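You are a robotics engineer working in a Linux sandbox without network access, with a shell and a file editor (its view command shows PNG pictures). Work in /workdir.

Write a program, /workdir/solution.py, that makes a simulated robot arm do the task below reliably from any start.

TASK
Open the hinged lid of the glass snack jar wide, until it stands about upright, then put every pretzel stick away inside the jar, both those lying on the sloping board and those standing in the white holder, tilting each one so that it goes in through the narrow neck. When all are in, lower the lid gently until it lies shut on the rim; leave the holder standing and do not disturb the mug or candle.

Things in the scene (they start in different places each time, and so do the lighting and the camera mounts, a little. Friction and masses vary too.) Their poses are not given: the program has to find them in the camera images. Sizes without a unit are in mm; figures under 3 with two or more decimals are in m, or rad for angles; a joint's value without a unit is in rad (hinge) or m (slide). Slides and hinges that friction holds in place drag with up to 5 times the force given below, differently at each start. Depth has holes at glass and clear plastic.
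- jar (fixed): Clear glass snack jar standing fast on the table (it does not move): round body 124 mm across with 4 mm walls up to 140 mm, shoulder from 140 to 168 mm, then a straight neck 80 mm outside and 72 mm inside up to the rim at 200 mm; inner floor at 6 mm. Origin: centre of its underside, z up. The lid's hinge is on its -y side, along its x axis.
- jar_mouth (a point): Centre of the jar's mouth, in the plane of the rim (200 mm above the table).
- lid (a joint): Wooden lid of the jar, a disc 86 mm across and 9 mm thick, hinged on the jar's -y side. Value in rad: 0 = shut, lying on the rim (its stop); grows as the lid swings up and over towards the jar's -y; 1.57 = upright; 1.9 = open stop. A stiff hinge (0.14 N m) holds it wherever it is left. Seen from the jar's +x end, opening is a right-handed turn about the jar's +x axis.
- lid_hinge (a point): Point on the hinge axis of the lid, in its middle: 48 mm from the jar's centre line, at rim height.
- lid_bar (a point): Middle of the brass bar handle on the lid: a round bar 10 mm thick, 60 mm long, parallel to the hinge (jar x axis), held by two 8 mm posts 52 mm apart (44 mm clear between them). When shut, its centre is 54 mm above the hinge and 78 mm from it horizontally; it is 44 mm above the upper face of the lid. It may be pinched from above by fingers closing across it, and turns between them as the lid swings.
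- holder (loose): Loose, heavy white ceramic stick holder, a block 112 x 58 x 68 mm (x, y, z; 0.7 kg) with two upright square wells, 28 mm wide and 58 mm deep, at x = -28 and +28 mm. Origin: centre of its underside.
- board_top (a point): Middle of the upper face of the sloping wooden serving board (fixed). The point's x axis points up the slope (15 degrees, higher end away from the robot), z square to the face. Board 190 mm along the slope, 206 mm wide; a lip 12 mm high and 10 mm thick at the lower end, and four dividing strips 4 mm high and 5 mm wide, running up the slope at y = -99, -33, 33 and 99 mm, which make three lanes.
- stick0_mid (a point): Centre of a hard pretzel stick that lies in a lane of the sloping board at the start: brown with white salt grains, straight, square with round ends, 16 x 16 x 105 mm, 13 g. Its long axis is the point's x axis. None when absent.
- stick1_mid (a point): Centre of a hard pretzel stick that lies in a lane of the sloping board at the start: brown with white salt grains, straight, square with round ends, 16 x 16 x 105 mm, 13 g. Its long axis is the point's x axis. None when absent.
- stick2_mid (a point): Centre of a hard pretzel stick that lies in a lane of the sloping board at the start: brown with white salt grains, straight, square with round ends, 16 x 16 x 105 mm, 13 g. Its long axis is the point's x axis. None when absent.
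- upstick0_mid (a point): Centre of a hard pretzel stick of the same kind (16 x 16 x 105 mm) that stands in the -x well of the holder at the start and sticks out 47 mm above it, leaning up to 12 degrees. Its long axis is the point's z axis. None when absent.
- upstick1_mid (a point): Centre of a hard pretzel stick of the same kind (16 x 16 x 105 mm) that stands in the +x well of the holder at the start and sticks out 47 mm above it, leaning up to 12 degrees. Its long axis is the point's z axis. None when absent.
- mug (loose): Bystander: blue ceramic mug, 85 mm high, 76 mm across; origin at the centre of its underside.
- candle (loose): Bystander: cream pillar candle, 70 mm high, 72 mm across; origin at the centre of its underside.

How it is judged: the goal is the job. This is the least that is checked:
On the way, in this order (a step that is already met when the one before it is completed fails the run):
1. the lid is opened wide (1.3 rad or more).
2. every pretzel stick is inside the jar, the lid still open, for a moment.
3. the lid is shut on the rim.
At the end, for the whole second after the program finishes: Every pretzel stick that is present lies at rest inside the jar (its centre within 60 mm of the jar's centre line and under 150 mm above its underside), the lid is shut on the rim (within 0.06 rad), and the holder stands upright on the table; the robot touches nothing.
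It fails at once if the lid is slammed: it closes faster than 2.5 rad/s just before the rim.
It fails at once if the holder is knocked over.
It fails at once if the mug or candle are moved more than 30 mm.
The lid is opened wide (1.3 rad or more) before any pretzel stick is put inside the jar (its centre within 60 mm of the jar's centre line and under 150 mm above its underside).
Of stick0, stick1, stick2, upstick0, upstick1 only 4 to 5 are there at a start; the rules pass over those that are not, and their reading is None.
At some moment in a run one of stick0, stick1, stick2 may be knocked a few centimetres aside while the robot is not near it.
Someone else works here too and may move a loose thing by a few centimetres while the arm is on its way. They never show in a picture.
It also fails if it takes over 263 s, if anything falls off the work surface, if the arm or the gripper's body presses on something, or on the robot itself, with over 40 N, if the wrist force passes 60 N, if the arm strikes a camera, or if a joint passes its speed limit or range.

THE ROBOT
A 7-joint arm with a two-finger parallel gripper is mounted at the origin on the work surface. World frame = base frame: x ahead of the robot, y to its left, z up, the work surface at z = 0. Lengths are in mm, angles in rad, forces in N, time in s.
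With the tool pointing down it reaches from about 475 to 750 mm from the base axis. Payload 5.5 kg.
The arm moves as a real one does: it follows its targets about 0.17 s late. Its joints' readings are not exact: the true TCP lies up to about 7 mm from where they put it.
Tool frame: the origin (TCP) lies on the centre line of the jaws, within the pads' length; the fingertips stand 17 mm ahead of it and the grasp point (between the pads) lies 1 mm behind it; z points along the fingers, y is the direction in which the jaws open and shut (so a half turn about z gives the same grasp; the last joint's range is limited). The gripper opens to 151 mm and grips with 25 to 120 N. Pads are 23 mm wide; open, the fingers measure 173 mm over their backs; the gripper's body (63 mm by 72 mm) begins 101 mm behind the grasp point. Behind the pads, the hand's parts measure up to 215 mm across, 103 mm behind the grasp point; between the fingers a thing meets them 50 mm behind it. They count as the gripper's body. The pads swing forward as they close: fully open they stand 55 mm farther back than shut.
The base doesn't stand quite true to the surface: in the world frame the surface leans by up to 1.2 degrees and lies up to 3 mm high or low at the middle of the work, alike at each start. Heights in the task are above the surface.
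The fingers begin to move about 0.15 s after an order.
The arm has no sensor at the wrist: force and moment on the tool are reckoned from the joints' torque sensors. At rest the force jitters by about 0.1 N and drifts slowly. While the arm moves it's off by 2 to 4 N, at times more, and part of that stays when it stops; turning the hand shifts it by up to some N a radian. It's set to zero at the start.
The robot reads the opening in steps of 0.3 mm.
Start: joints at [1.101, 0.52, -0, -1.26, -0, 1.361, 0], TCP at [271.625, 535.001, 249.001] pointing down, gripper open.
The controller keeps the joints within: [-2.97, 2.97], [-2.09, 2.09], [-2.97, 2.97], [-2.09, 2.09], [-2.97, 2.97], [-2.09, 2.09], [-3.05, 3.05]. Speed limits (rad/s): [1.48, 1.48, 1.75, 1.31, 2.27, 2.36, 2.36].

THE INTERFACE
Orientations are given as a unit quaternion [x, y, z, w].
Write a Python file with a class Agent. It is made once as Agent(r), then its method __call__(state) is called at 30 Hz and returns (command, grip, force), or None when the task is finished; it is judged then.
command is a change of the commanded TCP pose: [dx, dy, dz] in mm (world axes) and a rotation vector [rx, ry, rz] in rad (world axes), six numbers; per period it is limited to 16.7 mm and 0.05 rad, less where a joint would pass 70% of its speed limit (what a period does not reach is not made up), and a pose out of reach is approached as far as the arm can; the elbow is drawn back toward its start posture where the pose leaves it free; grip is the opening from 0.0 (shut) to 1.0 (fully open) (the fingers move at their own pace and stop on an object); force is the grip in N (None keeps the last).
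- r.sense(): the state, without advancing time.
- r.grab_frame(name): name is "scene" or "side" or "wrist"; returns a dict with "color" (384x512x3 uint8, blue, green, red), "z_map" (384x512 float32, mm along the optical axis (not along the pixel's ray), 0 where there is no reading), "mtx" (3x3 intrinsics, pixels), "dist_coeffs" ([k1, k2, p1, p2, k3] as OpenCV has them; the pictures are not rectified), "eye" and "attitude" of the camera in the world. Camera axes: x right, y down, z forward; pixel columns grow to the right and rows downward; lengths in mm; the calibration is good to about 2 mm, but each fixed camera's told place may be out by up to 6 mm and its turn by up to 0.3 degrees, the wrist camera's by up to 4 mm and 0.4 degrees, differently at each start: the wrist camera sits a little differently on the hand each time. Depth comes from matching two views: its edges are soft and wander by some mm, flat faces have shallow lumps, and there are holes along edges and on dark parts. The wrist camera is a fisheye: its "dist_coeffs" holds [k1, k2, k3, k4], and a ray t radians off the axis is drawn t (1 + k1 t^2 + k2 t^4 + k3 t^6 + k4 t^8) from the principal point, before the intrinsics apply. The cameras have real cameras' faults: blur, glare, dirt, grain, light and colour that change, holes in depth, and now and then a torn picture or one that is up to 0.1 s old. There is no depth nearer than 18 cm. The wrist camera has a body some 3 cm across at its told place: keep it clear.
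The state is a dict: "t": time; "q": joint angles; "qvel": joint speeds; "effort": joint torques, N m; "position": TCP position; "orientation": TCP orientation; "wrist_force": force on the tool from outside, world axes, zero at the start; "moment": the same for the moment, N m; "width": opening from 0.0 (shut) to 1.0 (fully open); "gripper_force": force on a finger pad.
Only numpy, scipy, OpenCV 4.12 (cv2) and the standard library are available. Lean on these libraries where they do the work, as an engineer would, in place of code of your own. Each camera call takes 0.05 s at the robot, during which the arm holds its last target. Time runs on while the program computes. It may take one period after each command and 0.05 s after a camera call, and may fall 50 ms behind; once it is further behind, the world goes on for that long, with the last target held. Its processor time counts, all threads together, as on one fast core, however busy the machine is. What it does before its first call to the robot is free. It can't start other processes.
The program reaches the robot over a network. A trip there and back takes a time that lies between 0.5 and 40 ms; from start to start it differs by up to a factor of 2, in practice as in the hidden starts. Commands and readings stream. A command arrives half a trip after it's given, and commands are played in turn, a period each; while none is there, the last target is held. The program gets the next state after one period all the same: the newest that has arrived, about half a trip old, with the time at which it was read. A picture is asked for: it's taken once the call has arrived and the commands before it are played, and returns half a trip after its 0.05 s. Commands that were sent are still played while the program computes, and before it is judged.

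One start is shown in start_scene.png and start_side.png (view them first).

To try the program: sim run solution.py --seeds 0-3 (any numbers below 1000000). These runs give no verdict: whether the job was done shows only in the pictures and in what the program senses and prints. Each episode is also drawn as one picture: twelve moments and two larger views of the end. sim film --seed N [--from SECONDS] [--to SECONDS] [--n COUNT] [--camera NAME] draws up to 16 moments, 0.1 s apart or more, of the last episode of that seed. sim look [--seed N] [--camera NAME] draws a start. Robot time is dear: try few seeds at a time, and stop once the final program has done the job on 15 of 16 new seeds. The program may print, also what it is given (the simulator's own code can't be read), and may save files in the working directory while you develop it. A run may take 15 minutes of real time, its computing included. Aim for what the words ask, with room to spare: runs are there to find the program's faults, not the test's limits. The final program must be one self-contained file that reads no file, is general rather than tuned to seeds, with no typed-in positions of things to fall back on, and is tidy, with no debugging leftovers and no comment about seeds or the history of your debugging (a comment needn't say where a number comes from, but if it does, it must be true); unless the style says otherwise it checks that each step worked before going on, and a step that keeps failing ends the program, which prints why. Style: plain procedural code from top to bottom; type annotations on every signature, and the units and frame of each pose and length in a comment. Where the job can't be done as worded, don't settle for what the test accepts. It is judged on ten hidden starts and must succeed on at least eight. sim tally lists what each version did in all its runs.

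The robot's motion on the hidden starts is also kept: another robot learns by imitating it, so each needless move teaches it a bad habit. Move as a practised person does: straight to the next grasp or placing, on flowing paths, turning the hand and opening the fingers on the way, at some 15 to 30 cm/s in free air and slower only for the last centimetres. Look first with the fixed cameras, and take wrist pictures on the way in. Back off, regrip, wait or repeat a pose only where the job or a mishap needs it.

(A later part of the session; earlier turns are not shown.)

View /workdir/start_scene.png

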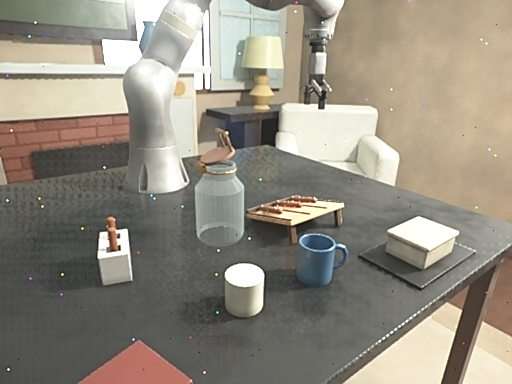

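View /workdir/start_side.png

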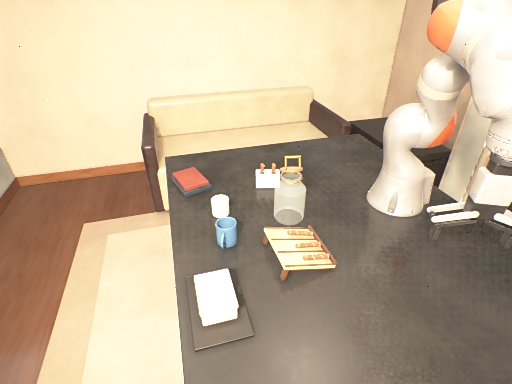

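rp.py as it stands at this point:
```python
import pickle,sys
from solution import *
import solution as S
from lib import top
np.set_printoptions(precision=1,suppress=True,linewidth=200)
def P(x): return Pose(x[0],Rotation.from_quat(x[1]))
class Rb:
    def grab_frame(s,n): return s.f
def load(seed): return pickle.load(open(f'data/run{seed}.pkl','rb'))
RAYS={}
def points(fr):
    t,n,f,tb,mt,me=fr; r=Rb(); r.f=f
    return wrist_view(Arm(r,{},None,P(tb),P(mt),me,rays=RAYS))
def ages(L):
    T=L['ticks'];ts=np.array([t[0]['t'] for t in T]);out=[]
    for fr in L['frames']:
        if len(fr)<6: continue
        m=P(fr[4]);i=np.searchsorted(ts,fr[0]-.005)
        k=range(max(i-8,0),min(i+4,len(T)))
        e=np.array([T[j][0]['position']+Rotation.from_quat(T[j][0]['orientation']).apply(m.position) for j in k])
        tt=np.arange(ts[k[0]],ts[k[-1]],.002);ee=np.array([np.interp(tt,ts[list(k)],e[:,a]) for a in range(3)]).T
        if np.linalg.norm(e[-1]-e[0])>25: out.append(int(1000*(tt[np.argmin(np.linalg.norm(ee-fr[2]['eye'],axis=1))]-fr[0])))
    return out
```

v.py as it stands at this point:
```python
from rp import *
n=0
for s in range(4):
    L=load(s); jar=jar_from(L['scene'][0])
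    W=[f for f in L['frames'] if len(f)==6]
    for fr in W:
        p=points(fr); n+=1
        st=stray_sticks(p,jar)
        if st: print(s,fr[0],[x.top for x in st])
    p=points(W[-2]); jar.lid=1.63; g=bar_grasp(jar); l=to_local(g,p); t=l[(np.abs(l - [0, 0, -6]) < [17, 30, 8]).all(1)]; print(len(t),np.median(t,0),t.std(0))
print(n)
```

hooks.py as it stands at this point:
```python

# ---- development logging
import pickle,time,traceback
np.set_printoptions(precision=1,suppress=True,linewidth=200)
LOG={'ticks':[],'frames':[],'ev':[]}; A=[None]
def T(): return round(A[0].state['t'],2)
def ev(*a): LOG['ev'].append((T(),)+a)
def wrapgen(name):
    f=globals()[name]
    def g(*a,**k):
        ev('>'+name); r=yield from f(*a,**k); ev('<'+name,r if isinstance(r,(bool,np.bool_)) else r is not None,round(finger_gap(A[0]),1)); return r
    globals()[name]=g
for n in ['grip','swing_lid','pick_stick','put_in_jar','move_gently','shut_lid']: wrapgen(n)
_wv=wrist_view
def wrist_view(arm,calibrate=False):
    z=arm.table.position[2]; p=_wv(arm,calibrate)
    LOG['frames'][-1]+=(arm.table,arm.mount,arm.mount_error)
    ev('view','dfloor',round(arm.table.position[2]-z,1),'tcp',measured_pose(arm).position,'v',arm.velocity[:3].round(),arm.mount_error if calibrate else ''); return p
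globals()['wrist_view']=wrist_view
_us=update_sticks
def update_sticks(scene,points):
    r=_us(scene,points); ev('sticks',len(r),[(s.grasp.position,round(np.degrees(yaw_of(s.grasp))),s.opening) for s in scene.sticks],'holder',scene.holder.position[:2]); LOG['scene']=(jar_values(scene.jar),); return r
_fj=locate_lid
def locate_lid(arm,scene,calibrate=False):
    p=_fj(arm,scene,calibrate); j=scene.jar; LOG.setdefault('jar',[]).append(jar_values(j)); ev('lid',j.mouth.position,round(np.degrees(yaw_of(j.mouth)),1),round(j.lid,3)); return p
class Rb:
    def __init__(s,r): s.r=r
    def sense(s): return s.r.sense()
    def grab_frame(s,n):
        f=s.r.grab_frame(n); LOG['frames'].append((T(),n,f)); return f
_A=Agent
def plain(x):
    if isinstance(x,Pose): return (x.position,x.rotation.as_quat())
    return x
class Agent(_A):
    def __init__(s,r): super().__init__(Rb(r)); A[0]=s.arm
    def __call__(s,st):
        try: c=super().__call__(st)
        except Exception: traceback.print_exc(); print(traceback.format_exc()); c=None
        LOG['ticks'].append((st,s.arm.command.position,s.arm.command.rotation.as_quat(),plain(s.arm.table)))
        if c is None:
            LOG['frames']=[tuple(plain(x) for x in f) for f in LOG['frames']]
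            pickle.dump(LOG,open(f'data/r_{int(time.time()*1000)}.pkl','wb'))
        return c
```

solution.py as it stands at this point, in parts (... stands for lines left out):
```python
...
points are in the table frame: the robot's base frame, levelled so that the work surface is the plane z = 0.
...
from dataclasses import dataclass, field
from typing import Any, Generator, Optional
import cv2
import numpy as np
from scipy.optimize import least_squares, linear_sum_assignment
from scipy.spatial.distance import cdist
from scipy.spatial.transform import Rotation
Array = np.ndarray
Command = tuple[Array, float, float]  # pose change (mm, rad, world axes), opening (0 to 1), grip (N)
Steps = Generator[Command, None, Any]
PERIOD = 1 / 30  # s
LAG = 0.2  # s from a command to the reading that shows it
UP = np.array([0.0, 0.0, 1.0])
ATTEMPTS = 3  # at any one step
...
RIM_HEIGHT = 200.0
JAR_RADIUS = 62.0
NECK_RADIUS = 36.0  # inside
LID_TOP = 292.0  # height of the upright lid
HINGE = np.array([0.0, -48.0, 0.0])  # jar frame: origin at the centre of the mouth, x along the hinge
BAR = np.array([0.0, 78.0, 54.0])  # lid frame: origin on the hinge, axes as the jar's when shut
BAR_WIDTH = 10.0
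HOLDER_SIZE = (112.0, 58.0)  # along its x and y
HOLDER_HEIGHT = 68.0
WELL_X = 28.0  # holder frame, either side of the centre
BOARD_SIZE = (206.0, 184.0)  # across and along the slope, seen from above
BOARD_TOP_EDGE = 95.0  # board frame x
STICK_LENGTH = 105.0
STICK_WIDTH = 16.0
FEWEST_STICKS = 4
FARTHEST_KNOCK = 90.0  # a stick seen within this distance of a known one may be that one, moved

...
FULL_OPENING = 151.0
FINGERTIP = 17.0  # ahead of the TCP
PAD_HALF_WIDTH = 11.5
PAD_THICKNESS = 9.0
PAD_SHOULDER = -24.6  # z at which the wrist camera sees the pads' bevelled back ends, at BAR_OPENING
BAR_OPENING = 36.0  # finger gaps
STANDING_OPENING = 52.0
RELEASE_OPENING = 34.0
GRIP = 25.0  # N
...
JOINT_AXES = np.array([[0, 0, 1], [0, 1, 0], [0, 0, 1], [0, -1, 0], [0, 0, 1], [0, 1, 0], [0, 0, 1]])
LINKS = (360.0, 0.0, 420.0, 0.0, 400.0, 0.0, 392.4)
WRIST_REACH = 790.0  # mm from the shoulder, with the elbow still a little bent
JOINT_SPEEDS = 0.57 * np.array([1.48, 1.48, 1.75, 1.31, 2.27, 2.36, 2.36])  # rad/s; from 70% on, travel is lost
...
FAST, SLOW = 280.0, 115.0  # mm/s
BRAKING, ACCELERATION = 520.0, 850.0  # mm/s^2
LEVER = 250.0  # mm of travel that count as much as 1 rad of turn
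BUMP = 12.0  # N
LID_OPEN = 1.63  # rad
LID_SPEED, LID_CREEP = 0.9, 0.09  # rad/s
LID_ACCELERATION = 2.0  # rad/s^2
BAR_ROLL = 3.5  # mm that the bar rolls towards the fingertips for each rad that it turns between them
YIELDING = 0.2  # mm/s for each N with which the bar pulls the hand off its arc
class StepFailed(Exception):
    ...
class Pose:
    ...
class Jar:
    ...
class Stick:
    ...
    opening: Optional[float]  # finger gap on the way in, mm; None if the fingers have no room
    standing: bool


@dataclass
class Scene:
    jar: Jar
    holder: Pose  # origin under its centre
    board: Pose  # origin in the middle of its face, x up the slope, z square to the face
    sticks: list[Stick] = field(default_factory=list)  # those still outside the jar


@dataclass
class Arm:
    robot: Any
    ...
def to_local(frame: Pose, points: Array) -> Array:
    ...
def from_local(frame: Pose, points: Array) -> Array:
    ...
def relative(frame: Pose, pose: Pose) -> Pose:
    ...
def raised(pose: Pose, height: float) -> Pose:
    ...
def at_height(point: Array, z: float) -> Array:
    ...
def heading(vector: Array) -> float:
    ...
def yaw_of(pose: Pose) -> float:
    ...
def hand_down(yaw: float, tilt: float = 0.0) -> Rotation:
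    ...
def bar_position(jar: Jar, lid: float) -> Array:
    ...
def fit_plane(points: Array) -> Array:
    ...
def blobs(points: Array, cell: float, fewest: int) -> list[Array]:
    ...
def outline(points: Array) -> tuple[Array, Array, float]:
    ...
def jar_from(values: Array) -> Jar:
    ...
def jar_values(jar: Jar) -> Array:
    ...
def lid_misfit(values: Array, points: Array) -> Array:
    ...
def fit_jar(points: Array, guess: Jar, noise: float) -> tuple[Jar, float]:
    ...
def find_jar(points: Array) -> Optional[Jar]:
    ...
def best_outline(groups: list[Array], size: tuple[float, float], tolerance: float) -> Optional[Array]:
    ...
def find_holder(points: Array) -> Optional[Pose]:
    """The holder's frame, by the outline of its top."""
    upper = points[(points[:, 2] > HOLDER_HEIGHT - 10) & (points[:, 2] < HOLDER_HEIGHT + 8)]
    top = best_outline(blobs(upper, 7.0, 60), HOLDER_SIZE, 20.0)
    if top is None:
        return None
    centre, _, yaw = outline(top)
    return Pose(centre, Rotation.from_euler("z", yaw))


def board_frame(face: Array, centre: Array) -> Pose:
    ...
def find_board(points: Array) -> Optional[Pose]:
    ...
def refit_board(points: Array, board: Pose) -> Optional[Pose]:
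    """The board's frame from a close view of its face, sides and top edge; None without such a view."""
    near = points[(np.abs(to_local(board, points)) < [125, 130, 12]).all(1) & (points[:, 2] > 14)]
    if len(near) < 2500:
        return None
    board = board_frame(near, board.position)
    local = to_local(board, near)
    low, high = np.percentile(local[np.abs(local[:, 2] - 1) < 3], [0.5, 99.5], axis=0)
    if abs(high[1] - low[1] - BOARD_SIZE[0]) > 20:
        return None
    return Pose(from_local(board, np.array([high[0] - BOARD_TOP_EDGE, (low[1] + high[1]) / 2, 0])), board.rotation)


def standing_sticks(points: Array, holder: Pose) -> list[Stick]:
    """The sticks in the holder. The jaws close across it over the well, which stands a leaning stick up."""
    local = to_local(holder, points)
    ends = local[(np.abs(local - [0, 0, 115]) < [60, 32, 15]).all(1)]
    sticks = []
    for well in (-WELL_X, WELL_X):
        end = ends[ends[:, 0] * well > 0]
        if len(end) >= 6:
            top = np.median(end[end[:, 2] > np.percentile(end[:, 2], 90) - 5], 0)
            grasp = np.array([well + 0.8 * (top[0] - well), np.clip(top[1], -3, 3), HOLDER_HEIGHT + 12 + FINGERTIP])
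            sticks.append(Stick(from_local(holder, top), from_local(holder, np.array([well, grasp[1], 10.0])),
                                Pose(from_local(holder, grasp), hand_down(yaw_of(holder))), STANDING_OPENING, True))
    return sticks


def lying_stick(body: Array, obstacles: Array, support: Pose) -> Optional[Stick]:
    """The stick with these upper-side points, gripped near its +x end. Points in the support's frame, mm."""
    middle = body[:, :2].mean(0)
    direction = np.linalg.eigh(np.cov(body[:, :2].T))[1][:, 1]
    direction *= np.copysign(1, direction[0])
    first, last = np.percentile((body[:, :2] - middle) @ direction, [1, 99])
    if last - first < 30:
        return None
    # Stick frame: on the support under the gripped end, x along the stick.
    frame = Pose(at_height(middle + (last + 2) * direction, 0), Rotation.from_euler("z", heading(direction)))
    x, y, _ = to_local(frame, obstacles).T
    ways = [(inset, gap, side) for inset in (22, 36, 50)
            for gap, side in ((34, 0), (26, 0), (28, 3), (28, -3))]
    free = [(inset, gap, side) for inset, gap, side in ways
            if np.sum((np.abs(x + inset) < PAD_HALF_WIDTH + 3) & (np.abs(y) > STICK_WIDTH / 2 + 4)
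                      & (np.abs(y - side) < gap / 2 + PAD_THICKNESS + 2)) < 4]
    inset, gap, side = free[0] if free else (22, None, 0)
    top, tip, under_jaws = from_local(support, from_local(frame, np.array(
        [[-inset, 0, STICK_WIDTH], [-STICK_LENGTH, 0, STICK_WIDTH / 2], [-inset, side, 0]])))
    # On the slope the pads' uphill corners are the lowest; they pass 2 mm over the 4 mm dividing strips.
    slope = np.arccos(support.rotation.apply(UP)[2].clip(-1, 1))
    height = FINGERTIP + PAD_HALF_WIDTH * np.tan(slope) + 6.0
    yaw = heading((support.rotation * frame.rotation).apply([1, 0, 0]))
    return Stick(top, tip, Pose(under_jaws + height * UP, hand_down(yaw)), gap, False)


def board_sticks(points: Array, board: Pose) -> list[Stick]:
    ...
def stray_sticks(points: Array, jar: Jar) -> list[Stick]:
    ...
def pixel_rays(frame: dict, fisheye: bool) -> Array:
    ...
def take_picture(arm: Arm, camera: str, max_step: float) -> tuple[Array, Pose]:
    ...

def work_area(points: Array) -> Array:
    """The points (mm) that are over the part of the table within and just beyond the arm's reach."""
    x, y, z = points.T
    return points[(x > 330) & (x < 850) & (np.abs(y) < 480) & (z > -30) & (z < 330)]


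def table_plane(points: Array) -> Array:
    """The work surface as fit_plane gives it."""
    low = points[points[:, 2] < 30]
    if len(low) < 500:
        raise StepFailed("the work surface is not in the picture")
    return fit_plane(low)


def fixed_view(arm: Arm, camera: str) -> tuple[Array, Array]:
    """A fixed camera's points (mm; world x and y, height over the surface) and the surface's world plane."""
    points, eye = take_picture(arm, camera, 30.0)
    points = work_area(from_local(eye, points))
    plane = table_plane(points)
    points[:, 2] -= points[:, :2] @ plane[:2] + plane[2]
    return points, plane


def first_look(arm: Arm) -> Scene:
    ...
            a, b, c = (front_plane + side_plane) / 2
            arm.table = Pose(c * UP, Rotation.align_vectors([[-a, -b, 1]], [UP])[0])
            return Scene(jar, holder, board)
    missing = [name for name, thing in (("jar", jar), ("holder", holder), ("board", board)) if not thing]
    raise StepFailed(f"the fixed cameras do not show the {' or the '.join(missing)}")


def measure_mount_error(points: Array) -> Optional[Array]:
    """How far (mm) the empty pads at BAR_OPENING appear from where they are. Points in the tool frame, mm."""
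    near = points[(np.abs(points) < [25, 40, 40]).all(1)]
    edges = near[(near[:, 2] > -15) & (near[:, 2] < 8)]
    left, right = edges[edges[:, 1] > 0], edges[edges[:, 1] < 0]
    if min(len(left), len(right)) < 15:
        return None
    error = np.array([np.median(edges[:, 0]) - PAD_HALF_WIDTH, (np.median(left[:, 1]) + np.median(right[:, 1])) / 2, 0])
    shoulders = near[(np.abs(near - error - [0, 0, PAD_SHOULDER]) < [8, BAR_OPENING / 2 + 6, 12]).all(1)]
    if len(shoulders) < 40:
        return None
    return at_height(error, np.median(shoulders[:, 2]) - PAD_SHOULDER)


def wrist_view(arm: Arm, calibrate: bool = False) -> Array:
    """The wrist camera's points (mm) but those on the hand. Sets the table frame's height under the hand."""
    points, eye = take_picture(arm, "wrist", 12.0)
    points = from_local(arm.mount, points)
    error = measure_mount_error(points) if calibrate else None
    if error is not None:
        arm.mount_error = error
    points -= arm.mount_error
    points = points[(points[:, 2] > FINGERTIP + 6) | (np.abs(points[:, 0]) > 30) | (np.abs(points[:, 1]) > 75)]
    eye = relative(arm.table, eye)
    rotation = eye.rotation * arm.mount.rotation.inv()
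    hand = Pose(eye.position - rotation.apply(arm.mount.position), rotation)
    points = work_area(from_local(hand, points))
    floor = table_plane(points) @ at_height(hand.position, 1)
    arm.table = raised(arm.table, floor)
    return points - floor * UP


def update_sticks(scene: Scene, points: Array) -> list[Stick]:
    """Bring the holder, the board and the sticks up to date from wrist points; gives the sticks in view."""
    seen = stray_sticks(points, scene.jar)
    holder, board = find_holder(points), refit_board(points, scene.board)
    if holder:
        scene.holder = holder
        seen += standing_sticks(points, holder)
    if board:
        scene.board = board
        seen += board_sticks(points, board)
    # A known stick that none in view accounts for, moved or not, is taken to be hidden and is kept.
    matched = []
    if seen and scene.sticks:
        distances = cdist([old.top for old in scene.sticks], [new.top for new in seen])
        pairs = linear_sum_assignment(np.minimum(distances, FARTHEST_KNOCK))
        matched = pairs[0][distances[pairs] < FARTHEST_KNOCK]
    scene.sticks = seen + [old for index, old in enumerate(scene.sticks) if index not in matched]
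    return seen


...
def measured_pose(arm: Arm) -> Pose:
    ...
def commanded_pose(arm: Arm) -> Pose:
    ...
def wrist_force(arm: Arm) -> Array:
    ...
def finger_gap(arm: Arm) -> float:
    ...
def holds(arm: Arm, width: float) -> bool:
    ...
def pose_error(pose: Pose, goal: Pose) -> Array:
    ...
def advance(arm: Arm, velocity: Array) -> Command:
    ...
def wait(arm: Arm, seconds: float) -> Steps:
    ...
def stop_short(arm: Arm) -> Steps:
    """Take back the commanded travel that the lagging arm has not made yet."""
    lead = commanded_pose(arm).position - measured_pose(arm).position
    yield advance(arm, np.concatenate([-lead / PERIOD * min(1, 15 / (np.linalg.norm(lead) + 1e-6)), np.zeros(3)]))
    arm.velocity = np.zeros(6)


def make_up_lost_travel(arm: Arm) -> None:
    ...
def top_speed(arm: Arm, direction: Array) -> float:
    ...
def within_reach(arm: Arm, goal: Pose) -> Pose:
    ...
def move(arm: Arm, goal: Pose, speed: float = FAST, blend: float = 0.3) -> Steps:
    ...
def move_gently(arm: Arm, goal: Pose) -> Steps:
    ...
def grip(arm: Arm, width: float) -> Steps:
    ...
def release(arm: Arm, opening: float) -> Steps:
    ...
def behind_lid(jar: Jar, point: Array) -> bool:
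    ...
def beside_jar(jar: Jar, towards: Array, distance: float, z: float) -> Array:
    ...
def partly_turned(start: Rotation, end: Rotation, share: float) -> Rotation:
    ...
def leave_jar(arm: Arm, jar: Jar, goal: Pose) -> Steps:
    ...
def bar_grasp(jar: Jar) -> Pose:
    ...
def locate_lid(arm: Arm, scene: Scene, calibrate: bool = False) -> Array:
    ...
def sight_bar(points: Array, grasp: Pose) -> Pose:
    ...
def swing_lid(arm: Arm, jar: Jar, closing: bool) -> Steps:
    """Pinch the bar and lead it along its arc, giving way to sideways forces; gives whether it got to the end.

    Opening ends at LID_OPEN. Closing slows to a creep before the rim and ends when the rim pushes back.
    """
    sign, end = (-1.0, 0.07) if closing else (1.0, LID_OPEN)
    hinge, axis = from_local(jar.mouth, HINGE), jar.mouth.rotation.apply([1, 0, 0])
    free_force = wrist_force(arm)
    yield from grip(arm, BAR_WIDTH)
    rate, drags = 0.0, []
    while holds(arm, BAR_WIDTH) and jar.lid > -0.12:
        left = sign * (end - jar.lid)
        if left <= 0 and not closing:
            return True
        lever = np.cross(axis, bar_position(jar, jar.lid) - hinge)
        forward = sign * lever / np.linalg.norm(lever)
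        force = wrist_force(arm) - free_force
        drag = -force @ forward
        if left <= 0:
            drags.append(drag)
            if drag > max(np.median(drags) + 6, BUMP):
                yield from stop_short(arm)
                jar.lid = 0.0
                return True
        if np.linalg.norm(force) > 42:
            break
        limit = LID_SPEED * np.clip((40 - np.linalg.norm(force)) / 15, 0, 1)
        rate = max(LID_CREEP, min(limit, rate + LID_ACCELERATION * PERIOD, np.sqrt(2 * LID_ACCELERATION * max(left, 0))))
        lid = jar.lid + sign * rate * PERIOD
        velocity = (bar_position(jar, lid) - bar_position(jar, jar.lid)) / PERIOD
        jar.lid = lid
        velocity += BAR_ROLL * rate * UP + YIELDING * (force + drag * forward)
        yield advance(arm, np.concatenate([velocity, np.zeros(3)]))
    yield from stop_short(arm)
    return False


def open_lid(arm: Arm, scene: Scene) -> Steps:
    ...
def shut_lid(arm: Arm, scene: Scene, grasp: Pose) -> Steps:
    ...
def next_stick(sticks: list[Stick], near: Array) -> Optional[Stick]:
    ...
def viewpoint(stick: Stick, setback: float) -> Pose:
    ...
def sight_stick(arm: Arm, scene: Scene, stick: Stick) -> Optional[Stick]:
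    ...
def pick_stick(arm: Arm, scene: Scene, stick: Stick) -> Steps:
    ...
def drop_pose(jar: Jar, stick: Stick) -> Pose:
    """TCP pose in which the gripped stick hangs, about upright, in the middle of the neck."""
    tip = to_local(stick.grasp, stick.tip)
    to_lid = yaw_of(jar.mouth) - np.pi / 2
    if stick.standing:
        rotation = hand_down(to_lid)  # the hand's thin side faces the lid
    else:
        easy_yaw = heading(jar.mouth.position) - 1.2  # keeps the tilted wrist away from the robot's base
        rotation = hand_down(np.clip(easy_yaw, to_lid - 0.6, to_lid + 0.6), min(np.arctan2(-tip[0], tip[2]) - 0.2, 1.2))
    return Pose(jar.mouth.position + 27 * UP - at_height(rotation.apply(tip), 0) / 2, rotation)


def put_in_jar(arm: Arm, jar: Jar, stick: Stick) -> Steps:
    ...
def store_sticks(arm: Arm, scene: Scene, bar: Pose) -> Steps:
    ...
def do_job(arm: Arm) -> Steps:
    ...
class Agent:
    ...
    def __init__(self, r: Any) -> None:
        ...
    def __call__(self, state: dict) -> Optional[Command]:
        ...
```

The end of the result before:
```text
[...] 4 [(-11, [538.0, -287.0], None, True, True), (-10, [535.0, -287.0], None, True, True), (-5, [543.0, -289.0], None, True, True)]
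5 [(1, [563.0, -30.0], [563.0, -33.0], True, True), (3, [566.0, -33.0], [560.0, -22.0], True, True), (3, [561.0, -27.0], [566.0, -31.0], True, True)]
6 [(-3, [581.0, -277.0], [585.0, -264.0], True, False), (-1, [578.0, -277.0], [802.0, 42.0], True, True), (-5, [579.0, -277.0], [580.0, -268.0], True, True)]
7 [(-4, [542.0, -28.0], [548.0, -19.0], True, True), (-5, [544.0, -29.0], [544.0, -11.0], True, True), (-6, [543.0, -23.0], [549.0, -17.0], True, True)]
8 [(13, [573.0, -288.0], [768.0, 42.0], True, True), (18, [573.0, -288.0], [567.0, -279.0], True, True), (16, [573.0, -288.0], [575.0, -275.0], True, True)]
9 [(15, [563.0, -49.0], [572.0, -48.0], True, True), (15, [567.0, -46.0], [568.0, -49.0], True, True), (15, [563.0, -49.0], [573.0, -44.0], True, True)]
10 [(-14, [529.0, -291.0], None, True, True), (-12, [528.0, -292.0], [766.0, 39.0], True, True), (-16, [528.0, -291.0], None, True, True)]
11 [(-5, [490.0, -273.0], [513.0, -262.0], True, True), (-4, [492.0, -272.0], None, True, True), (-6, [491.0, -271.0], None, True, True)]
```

```bash
cd /workdir; python3 - <<'E'
exec(open('ed.py').read())
rep('''    """The holder's frame, by the outline of its top."""''','''    """The holder's frame (origin on the table under its centre), by the outline of its flat top."""''')
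rep("    top = best_outline(blobs(upper, 7.0, 60), HOLDER_SIZE, 20.0)\n","""    flat = [blob for blob in blobs(upper, 7.0, 60) if np.mean(np.abs(blob[:, 2] - HOLDER_HEIGHT) < 4) > 0.6]
    top = best_outline(flat, HOLDER_SIZE, 20.0)
""")
rep("    holder: Pose  # origin under its centre\n","")
rep("        scene.holder = holder\n","")
rep("Bring the holder, the board and the sticks up","Bring the board and the sticks up")
between("def table_plane","def measure_mount_error",'''def table_plane(points: Array) -> Optional[Array]:
    """The work surface as fit_plane gives it; None if too little of it is among the points (mm)."""
    low = points[points[:, 2] < 30]
    return fit_plane(low) if len(low) > 2000 else None


def fixed_view(arm: Arm, camera: str) -> tuple[Array, Array]:
    """A fixed camera's points (mm; world x and y, height over the surface) and the surface's world plane."""
    for _ in range(ATTEMPTS):
        points, eye = take_picture(arm, camera, 30.0)
        points = work_area(from_local(eye, points))
        plane = table_plane(points)
        if plane is not None:
            points[:, 2] -= points[:, :2] @ plane[:2] + plane[2]
            return points, plane
    raise StepFailed(f"the {camera} camera does not show the work surface")


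def first_look(arm: Arm) -> Scene:
    """With the arm at rest: set the table frame and find the jar and the board with the fixed cameras."""
    arm.mount = relative(arm.command, take_picture(arm, "wrist", 12.0)[1])
    jar = board = None
    for _ in range(2 * ATTEMPTS):
        (front, front_plane), (side, side_plane) = fixed_view(arm, "scene"), fixed_view(arm, "side")
        jar = jar or find_jar(front)
        board = board or find_board(side) or find_board(front)
        if jar and board:
            a, b, c = (front_plane + side_plane) / 2
            arm.table = Pose(c * UP, Rotation.align_vectors([[-a, -b, 1]], [UP])[0])
            return Scene(jar, board)
    raise StepFailed(f"the fixed cameras do not show the {'board' if jar else 'jar'}")


''')
rep("    floor = table_plane(points) @ at_height(hand.position, 1)\n","    plane = table_plane(points)\n    floor = 0.0 if plane is None else plane @ at_height(hand.position, 1)\n")
between("def standing_sticks","def lying_stick",'''def standing_sticks(points: Array, holder: Pose) -> list[Stick]:
    """The sticks in the holder. The jaws close across it over the well, which stands a leaning stick up."""
    local = to_local(holder, points)
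    ends = local[(np.abs(local - (WELL_FLOOR + STICK_LENGTH) * UP) < [60, 32, 15]).all(1)]
    sticks = []
    for well in (-WELL_X, WELL_X):
        end = ends[ends[:, 0] * np.sign(well) > 4]
        if len(end) < 6:
            continue
        top = np.median(end[end[:, 2] > np.percentile(end[:, 2], 90) - 5], 0)  # holder frame, as are the next two
        grasp = np.array([well + 0.8 * (top[0] - well), np.clip(top[1], -3, 3), HOLDER_HEIGHT + 12 + FINGERTIP])
        tip = np.array([well, grasp[1], WELL_FLOOR])
        sticks.append(Stick(from_local(holder, top), from_local(holder, tip),
                            Pose(from_local(holder, grasp), hand_down(yaw_of(holder))), STANDING_OPENING, True))
    return sticks


''')
rep("BOARD_SIZE =","WELL_FLOOR = 10.0  # height\nBOARD_SIZE =")
rep('''    x, y, _ = to_local(frame, obstacles).T
''','''    x, y, _ = to_local(frame, obstacles).T
    # Ways to grip it, best first: distance from the end, finger gap and sideways shift of the hand.
''')
rep('''    error = np.array([np.median(edges[:, 0]) - PAD_HALF_WIDTH, (np.median(left[:, 1]) + np.median(right[:, 1])) / 2, 0])
''','''    middle = (np.median(left[:, 1]) + np.median(right[:, 1])) / 2
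    error = np.array([np.median(edges[:, 0]) - PAD_HALF_WIDTH, middle, 0])
''')
rep('''        rate = max(LID_CREEP, min(limit, rate + LID_ACCELERATION * PERIOD, np.sqrt(2 * LID_ACCELERATION * max(left, 0))))
''','''        limit = min(limit, rate + LID_ACCELERATION * PERIOD, np.sqrt(2 * LID_ACCELERATION * max(left, 0)))
        rate = max(limit, LID_CREEP)
''')
rep('''        rotation = hand_down(np.clip(easy_yaw, to_lid - 0.6, to_lid + 0.6), min(np.arctan2(-tip[0], tip[2]) - 0.2, 1.2))
''','''        tilt = min(np.arctan2(-tip[0], tip[2]) - 0.2, 1.2)  # leaves the stick about 0.2 rad short of upright
        rotation = hand_down(np.clip(easy_yaw, to_lid - 0.6, to_lid + 0.6), tilt)
''')
rep('''    return Pose(from_local(board, np.array([high[0] - BOARD_TOP_EDGE, (low[1] + high[1]) / 2, 0])), board.rotation)
''','''    centre = np.array([high[0] - BOARD_TOP_EDGE, (low[1] + high[1]) / 2, 0])  # board frame
    return Pose(from_local(board, centre), board.rotation)
''')
rep('''    yield advance(arm, np.concatenate([-lead / PERIOD * min(1, 15 / (np.linalg.norm(lead) + 1e-6)), np.zeros(3)]))
''','''    step = -lead * min(1, 10 / (np.linalg.norm(lead) + 1e-6))  # at most 10 mm, which one period can carry out
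    yield advance(arm, np.concatenate([step / PERIOD, np.zeros(3)]))
''')
rep('''"""Take back the commanded travel that the lagging arm has not made yet."""''','''"""Stop, taking back commanded travel that the lagging arm has not made yet."""''')
save()
h=open('hooks.py').read()
h=h.replace(",'holder',scene.holder.position[:2])",")")
open('hooks.py','w').write(h)
E
cat > v.py <<'E'
from rp import *
for s in range(1,8):
    L=load(s);o=''
    cn=[]
    for fr in [f for f in L['frames'] if len(f)==6]:
        p=points(fr);h=find_holder(p);cn.append((p[:,2]<30).sum())
        o+=f" {fr[0]:.0f}:"+('-' if h is None else f"{len(standing_sticks(p,h))}"+('M' if h.position[0]>680 else ''))
    print(s,min(cn),o)
E
python3 v.py; awk 'length>120' solution.py; cat solution.py | sed -n '440,760p'
```

```text
1 18738  2:2 3:2 4:2 10:2 10:2 16:- 18:2 19:2 24:- 27:2 28:2 34:- 36:2 36:2 41:- 42:1 43:1 48:- 50:0 55:0
2 26351  2:- 3:2 3:2 8:2 9:- 14:- 15:- 16:- 21:- 23:- 24:- 29:- 31:2 31:2 37:1 39:1 40:1 45:0 47:0 53:0
3 18082  2:2 3:2 4:2 9:2 10:2 15:- 18:2 19:2 24:- 26:1 27:2 31:- 33:1 33:1 38:- 40:0 45:0
4 22393  2:1 3:1 4:1 8:- 9:- 18:- 19:- 20:- 21:- 26:- 28:- 29:- 34:- 36:- 37:- 42:- 45:1 46:1 51:0 53:0 58:0 61:0
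5 17679  2:1 3:1 4:1 10:1 10:1 16:- 18:1 19:1 25:- 28:1 28:1 34:- 36:1 36:1 41:- 43:0 49:0
6 27657  2:- 3:2 3:2 8:- 9:0 13:- 15:1 16:- 20:- 22:1 23:- 28:- 30:2 31:2 36:1 38:1 39:1 45:0 47:0 52:0
7 17225  2:2 4:2 4:2 9:2 10:2 15:- 18:2 18:2 24:- 26:2 27:2 33:- 35:2 36:2 41:- 43:1 44:1 49:- 51:0 56:0
    """The wrist camera's points (mm) but those on the hand. Sets the table frame's height under the hand."""
    points, eye = take_picture(arm, "wrist", 12.0)
    points = from_local(arm.mount, points)
    error = measure_mount_error(points) if calibrate else None
    if error is not None:
        arm.mount_error = error
    points -= arm.mount_error
    points = points[(points[:, 2] > FINGERTIP + 6) | (np.abs(points[:, 0]) > 30) | (np.abs(points[:, 1]) > 75)]
    eye = relative(arm.table, eye)
    rotation = eye.rotation * arm.mount.rotation.inv()
    hand = Pose(eye.position - rotation.apply(arm.mount.position), rotation)
    points = work_area(from_local(hand, points))
    plane = table_plane(points)
    floor = 0.0 if plane is None else plane @ at_height(hand.position, 1)
    arm.table = raised(arm.table, floor)
    return points - floor * UP


def update_sticks(scene: Scene, points: Array) -> list[Stick]:
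    """Bring the board and the sticks up to date from wrist points; gives the sticks in view."""
    seen = stray_sticks(points, scene.jar)
    holder, board = find_holder(points), refit_board(points, scene.board)
    if holder:
        seen += standing_sticks(points, holder)
    if board:
        scene.board = board
        seen += board_sticks(points, board)
    # A known stick that none in view accounts for, moved or not, is taken to be hidden and is kept.
    matched = []
    if seen and scene.sticks:
        distances = cdist([old.top for old in scene.sticks], [new.top for new in seen])
        pairs = linear_sum_assignment(np.minimum(distances, FARTHEST_KNOCK))
        matched = pairs[0][distances[pairs] < FARTHEST_KNOCK]
    scene.sticks = seen + [old for index, old in enumerate(scene.sticks) if index not in matched]
    return seen


# ---------------------------------------------------------------- moving

def measured_pose(arm: Arm) -> Pose:
    """The TCP pose that the arm reports."""
    return relative(arm.table, Pose(arm.state["position"], Rotation.from_quat(arm.state["orientation"])))


def commanded_pose(arm: Arm) -> Pose:
    """The TCP pose that the arm is following."""
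    return relative(arm.table, arm.command)


def wrist_force(arm: Arm) -> Array:
    """Force on the tool (N, table axes)."""
    return arm.table.rotation.inv().apply(arm.state["wrist_force"])


def finger_gap(arm: Arm) -> float:
    """The gap (mm) that the gripper reports."""
    return arm.state["width"] * FULL_OPENING


def holds(arm: Arm, width: float) -> bool:
    """Whether the fingers press on something of about this width (mm)."""
    return -5 < finger_gap(arm) - width < 8 and arm.state["gripper_force"] > GRIP / 2


def pose_error(pose: Pose, goal: Pose) -> Array:
    """The way from a pose to a goal: a shift, and a rotation vector times LEVER (both mm)."""
    return np.concatenate([goal.position - pose.position, LEVER * (goal.rotation * pose.rotation.inv()).as_rotvec()])


def advance(arm: Arm, velocity: Array) -> Command:
    """The command for one period at this velocity (mm/s, table axes; turns times LEVER)."""
    arm.velocity = velocity
    step, turn = arm.table.rotation.apply(velocity.reshape(2, 3)) * [[PERIOD], [PERIOD / LEVER]]
    arm.command = Pose(arm.command.position + step, Rotation.from_rotvec(turn) * arm.command.rotation)
    return np.concatenate([step, turn]), arm.opening / FULL_OPENING, GRIP


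def wait(arm: Arm, seconds: float) -> Steps:
    """Hold still."""
    for _ in range(round(seconds / PERIOD)):
        yield advance(arm, np.zeros(6))


def stop_short(arm: Arm) -> Steps:
    """Stop, taking back commanded travel that the lagging arm has not made yet."""
    lead = commanded_pose(arm).position - measured_pose(arm).position
    step = -lead * min(1, 10 / (np.linalg.norm(lead) + 1e-6))  # at most 10 mm, which one period can carry out
    yield advance(arm, np.concatenate([step / PERIOD, np.zeros(3)]))
    arm.velocity = np.zeros(6)


def make_up_lost_travel(arm: Arm) -> None:
    """With the arm at rest in free air: if it is not where it was sent, go on from where it is."""
    pose = Pose(np.array(arm.state["position"]), Rotation.from_quat(arm.state["orientation"]))  # world frame
    if np.linalg.norm(pose_error(pose, arm.command)) > 3:
        arm.command = pose


def top_speed(arm: Arm, direction: Array) -> float:
    """The speed (mm/s) along a unit direction (as Arm.velocity) at which a joint reaches JOINT_SPEEDS."""
    angles = np.asarray(arm.state["q"]) + LAG * np.asarray(arm.state["qvel"])
    turns = Rotation.from_rotvec(JOINT_AXES * angles[:, None]).as_matrix()
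    link, point, axes, points = np.eye(3), np.zeros(3), [], []
    for axis, turn, length in zip(JOINT_AXES, turns, LINKS):
        axes.append(link @ axis)
        points.append(point)
        link = link @ turn
        point = point + length * link[:, 2]
    jacobian = np.hstack([np.cross(axes, point - np.array(points)), LEVER * np.array(axes)]).T
    return float(1 / np.max(np.abs(np.linalg.pinv(jacobian) @ direction) / JOINT_SPEEDS))


def within_reach(arm: Arm, goal: Pose) -> Pose:
    """The goal, with the hand leant towards the base if the wrist would otherwise be too far out."""
    stretch = from_local(goal, -LINKS[-1] * UP) - to_local(arm.table, LINKS[0] * UP)
    excess = max(np.linalg.norm(stretch) - WRIST_REACH, 0)
    axis = np.cross(stretch, UP)
    return Pose(goal.position, Rotation.from_rotvec(axis / np.linalg.norm(axis) * excess / LINKS[-1]) * goal.rotation)


def move(arm: Arm, goal: Pose, speed: float = FAST, blend: float = 0.3) -> Steps:
    """Steer straight for the goal at speed (mm/s); within blend (mm) of it the next move takes over."""
    goal = within_reach(arm, goal)
    while True:
        error = pose_error(commanded_pose(arm), goal)
        distance = np.linalg.norm(error)
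        if distance < blend:
            return
        direction = error / distance
        change = direction * min(speed, top_speed(arm, direction), np.sqrt(2 * BRAKING * distance), 12 * distance)
        change -= arm.velocity
        yield advance(arm, arm.velocity + change * min(1, ACCELERATION * PERIOD / (np.linalg.norm(change) + 1e-6)))


def move_gently(arm: Arm, goal: Pose) -> Steps:
    """Move slowly to the goal; gives False if the hand bumped into something and stopped."""
    before = wrist_force(arm)
    for command in move(arm, goal, SLOW):
        yield command
        if np.linalg.norm(wrist_force(arm) - before) > BUMP:
            yield from stop_short(arm)
            return False
    return True


def grip(arm: Arm, width: float) -> Steps:
    """Close the fingers; gives whether they caught something of about this width (mm)."""
    arm.opening = 0.0
    for _ in range(round(1.2 / PERIOD)):
        yield from wait(arm, PERIOD)
        if holds(arm, width) or finger_gap(arm) < 2:
            break
    return holds(arm, width)


def release(arm: Arm, opening: float) -> Steps:
    """Open the fingers towards this gap (mm), and go on as soon as they have let go."""
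    free = min(finger_gap(arm) + 6, opening - 2)
    arm.opening = opening
    for _ in range(round(1.5 / PERIOD)):
        yield from wait(arm, PERIOD)
        if finger_gap(arm) > free:
            return
    raise StepFailed("the fingers do not open")


def behind_lid(jar: Jar, point: Array) -> bool:
    """Whether the open lid stands between a point (mm) and the jar's mouth."""
    return bool(to_local(jar.mouth, point)[1] < HINGE[1])


def beside_jar(jar: Jar, towards: Array, distance: float, z: float) -> Array:
    """The point at a distance (mm) from the jar's axis towards another point, at height z (mm)."""
    direction = at_height(towards - jar.mouth.position, 0)
    return at_height(jar.mouth.position + distance * direction / np.linalg.norm(direction), z)


def partly_turned(start: Rotation, end: Rotation, share: float) -> Rotation:
    """The rotation that share (0 to 1) of the way from start to end."""
    return (end * start.inv()) ** share * start


def leave_jar(arm: Arm, jar: Jar, goal: Pose) -> Steps:
    """Start the empty hand on its way from the mouth or the bar to the goal, clear of the rim and the lid."""
    pose = commanded_pose(arm)
    if np.linalg.norm(at_height(pose.position - jar.mouth.position, 0)) > 140:
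        return
    clear = LID_TOP + FINGERTIP + 25
    from_behind, to_behind = behind_lid(jar, pose.position), behind_lid(jar, goal.position)
    if from_behind or to_behind:
        yield from move(arm, Pose(at_height(pose.position, clear), pose.rotation), blend=25)
        reach = min(150.0, np.linalg.norm(at_height(goal.position - jar.mouth.position, 0)))
        way = beside_jar(jar, goal.position, reach if to_behind else 40.0, clear)
        yield from move(arm, Pose(way, partly_turned(pose.rotation, goal.rotation, 0.7)), blend=40)
    else:
        way = beside_jar(jar, goal.position, 75.0, RIM_HEIGHT + 70)
        yield from move(arm, Pose(way, partly_turned(pose.rotation, goal.rotation, 0.25)), blend=40)


# ---------------------------------------------------------------- the lid

def bar_grasp(jar: Jar) -> Pose:
    """TCP pose for pinching the bar from above, a little deep since it rolls towards the fingertips."""
    return Pose(bar_position(jar, jar.lid) - 3 * UP, hand_down(yaw_of(jar.mouth)))


def locate_lid(arm: Arm, scene: Scene, calibrate: bool = False) -> Array:
    """Bring the jar and its shut or partly open lid up to date from a wrist picture; gives its points (mm)."""
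    for _ in range(ATTEMPTS):
        points = wrist_view(arm, calibrate)
        jar, share = fit_jar(points, scene.jar, 1.0)
        if share > 0.7:
            scene.jar = jar
            return points
    raise StepFailed("the wrist camera does not show the lid")


def sight_bar(points: Array, grasp: Pose) -> Pose:
    """The grasp, moved sideways onto the bar if the points (mm) show it to be over 3 mm off."""
    local = to_local(grasp, points)
    top = local[(np.abs(local - [0, 0, -6]) < [17, 30, 8]).all(1)]
    offset = np.median(top[:, 1]) if len(top) >= 20 else 0.0
    return Pose(from_local(grasp, np.array([0, offset, 0])), grasp.rotation) if abs(offset) > 3 else grasp


def swing_lid(arm: Arm, jar: Jar, closing: bool) -> Steps:
    """Pinch the bar and lead it along its arc, giving way to sideways forces; gives whether it got to the end.

    Opening ends at LID_OPEN. Closing slows to a creep before the rim and ends when the rim pushes back.
    """
    sign, end = (-1.0, 0.07) if closing else (1.0, LID_OPEN)
    hinge, axis = from_local(jar.mouth, HINGE), jar.mouth.rotation.apply([1, 0, 0])
    free_force = wrist_force(arm)
    yield from grip(arm, BAR_WIDTH)
    rate, drags = 0.0, []
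    while holds(arm, BAR_WIDTH) and jar.lid > -0.12:
        left = sign * (end - jar.lid)
        if left <= 0 and not closing:
            return True
        lever = np.cross(axis, bar_position(jar, jar.lid) - hinge)
        forward = sign * lever / np.linalg.norm(lever)
        force = wrist_force(arm) - free_force
        drag = -force @ forward
        if left <= 0:
            drags.append(drag)
            if drag > max(np.median(drags) + 6, BUMP):
                yield from stop_short(arm)
                jar.lid = 0.0
                return True
        if np.linalg.norm(force) > 42:
            break
        limit = LID_SPEED * np.clip((40 - np.linalg.norm(force)) / 15, 0, 1)
        limit = min(limit, rate + LID_ACCELERATION * PERIOD, np.sqrt(2 * LID_ACCELERATION * max(left, 0)))
        rate = max(limit, LID_CREEP)
        lid = jar.lid + sign * rate * PERIOD
        velocity = (bar_position(jar, lid) - bar_position(jar, jar.lid)) / PERIOD
        jar.lid = lid
        velocity += BAR_ROLL * rate * UP + YIELDING * (force + drag * forward)
        yield advance(arm, np.concatenate([velocity, np.zeros(3)]))
    yield from stop_short(arm)
    return False


def open_lid(arm: Arm, scene: Scene) -> Steps:
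    """Go to the bar, looking for the sticks on the way, and swing the lid upright. Gives the bar's grasp."""
    arm.opening = BAR_OPENING
    hover = raised(bar_grasp(scene.jar), 100)
    yield from move(arm, hover, blend=np.linalg.norm(hover.position - scene.board.position) * 0.75)
    update_sticks(scene, wrist_view(arm, calibrate=True))
    for _ in range(ATTEMPTS):
        yield from move(arm, raised(bar_grasp(scene.jar), 100), blend=35)
        update_sticks(scene, locate_lid(arm, scene, calibrate=True))
        yield from move(arm, raised(bar_grasp(scene.jar), 38), blend=8)
        locate_lid(arm, scene)
        arrived = yield from move_gently(arm, bar_grasp(scene.jar))
        opened = arrived and (yield from swing_lid(arm, scene.jar, closing=False))
        yield from release(arm, BAR_OPENING)
        if opened:
            pose = commanded_pose(arm)
            return Pose(at_height(pose.position, bar_grasp(scene.jar).position[2]), pose.rotation)
        yield from move(arm, raised(commanded_pose(arm), 50), blend=15)
    raise StepFailed("the lid could not be opened")


def shut_lid(arm: Arm, scene: Scene, grasp: Pose) -> Steps:
    """From over the bar: pinch it in the given pose, lower the lid onto the rim, let go and check it."""
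    for _ in range(ATTEMPTS):
        yield from move(arm, raised(grasp, 35), blend=12)
        if (yield from move_gently(arm, grasp)):
            yield from swing_lid(arm, scene.jar, closing=True)
        yield from release(arm, BAR_OPENING)
        yield from move(arm, raised(commanded_pose(arm), 80))
        locate_lid(arm, scene)
        if scene.jar.lid < 0.035:
            return
        grasp = bar_grasp(scene.jar)
    raise StepFailed("the lid could not be shut")


# ---------------------------------------------------------------- the sticks

def next_stick(sticks: list[Stick], near: Array) -> Optional[Stick]:
    """Of the sticks that leave the fingers room, the nearest to a point (mm)."""
    free = [stick for stick in sticks if stick.opening is not None]
    return min(free, key=lambda stick: np.linalg.norm(stick.top - near), default=None)


def viewpoint(stick: Stick, setback: float) -> Pose:
    """TCP pose over a stick, set back (mm) so that the fingers do not hide it from the wrist camera."""
    return Pose(from_local(stick.grasp, np.array([-setback, 0, -130])), stick.grasp.rotation)


def sight_stick(arm: Arm, scene: Scene, stick: Stick) -> Optional[Stick]:
    """The stick, or else one beside it, as a new wrist picture shows it; None if it shows none to grip."""
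    seen = update_sticks(scene, wrist_view(arm))
    return next_stick([new for new in seen if new.standing == stick.standing
                       and np.linalg.norm(new.top - stick.top) < FARTHEST_KNOCK], stick.top)


def pick_stick(arm: Arm, scene: Scene, stick: Stick) -> Steps:
    """Go to a stick, following it in wrist pictures, and grip it. Gives the stick as gripped, or None."""
```

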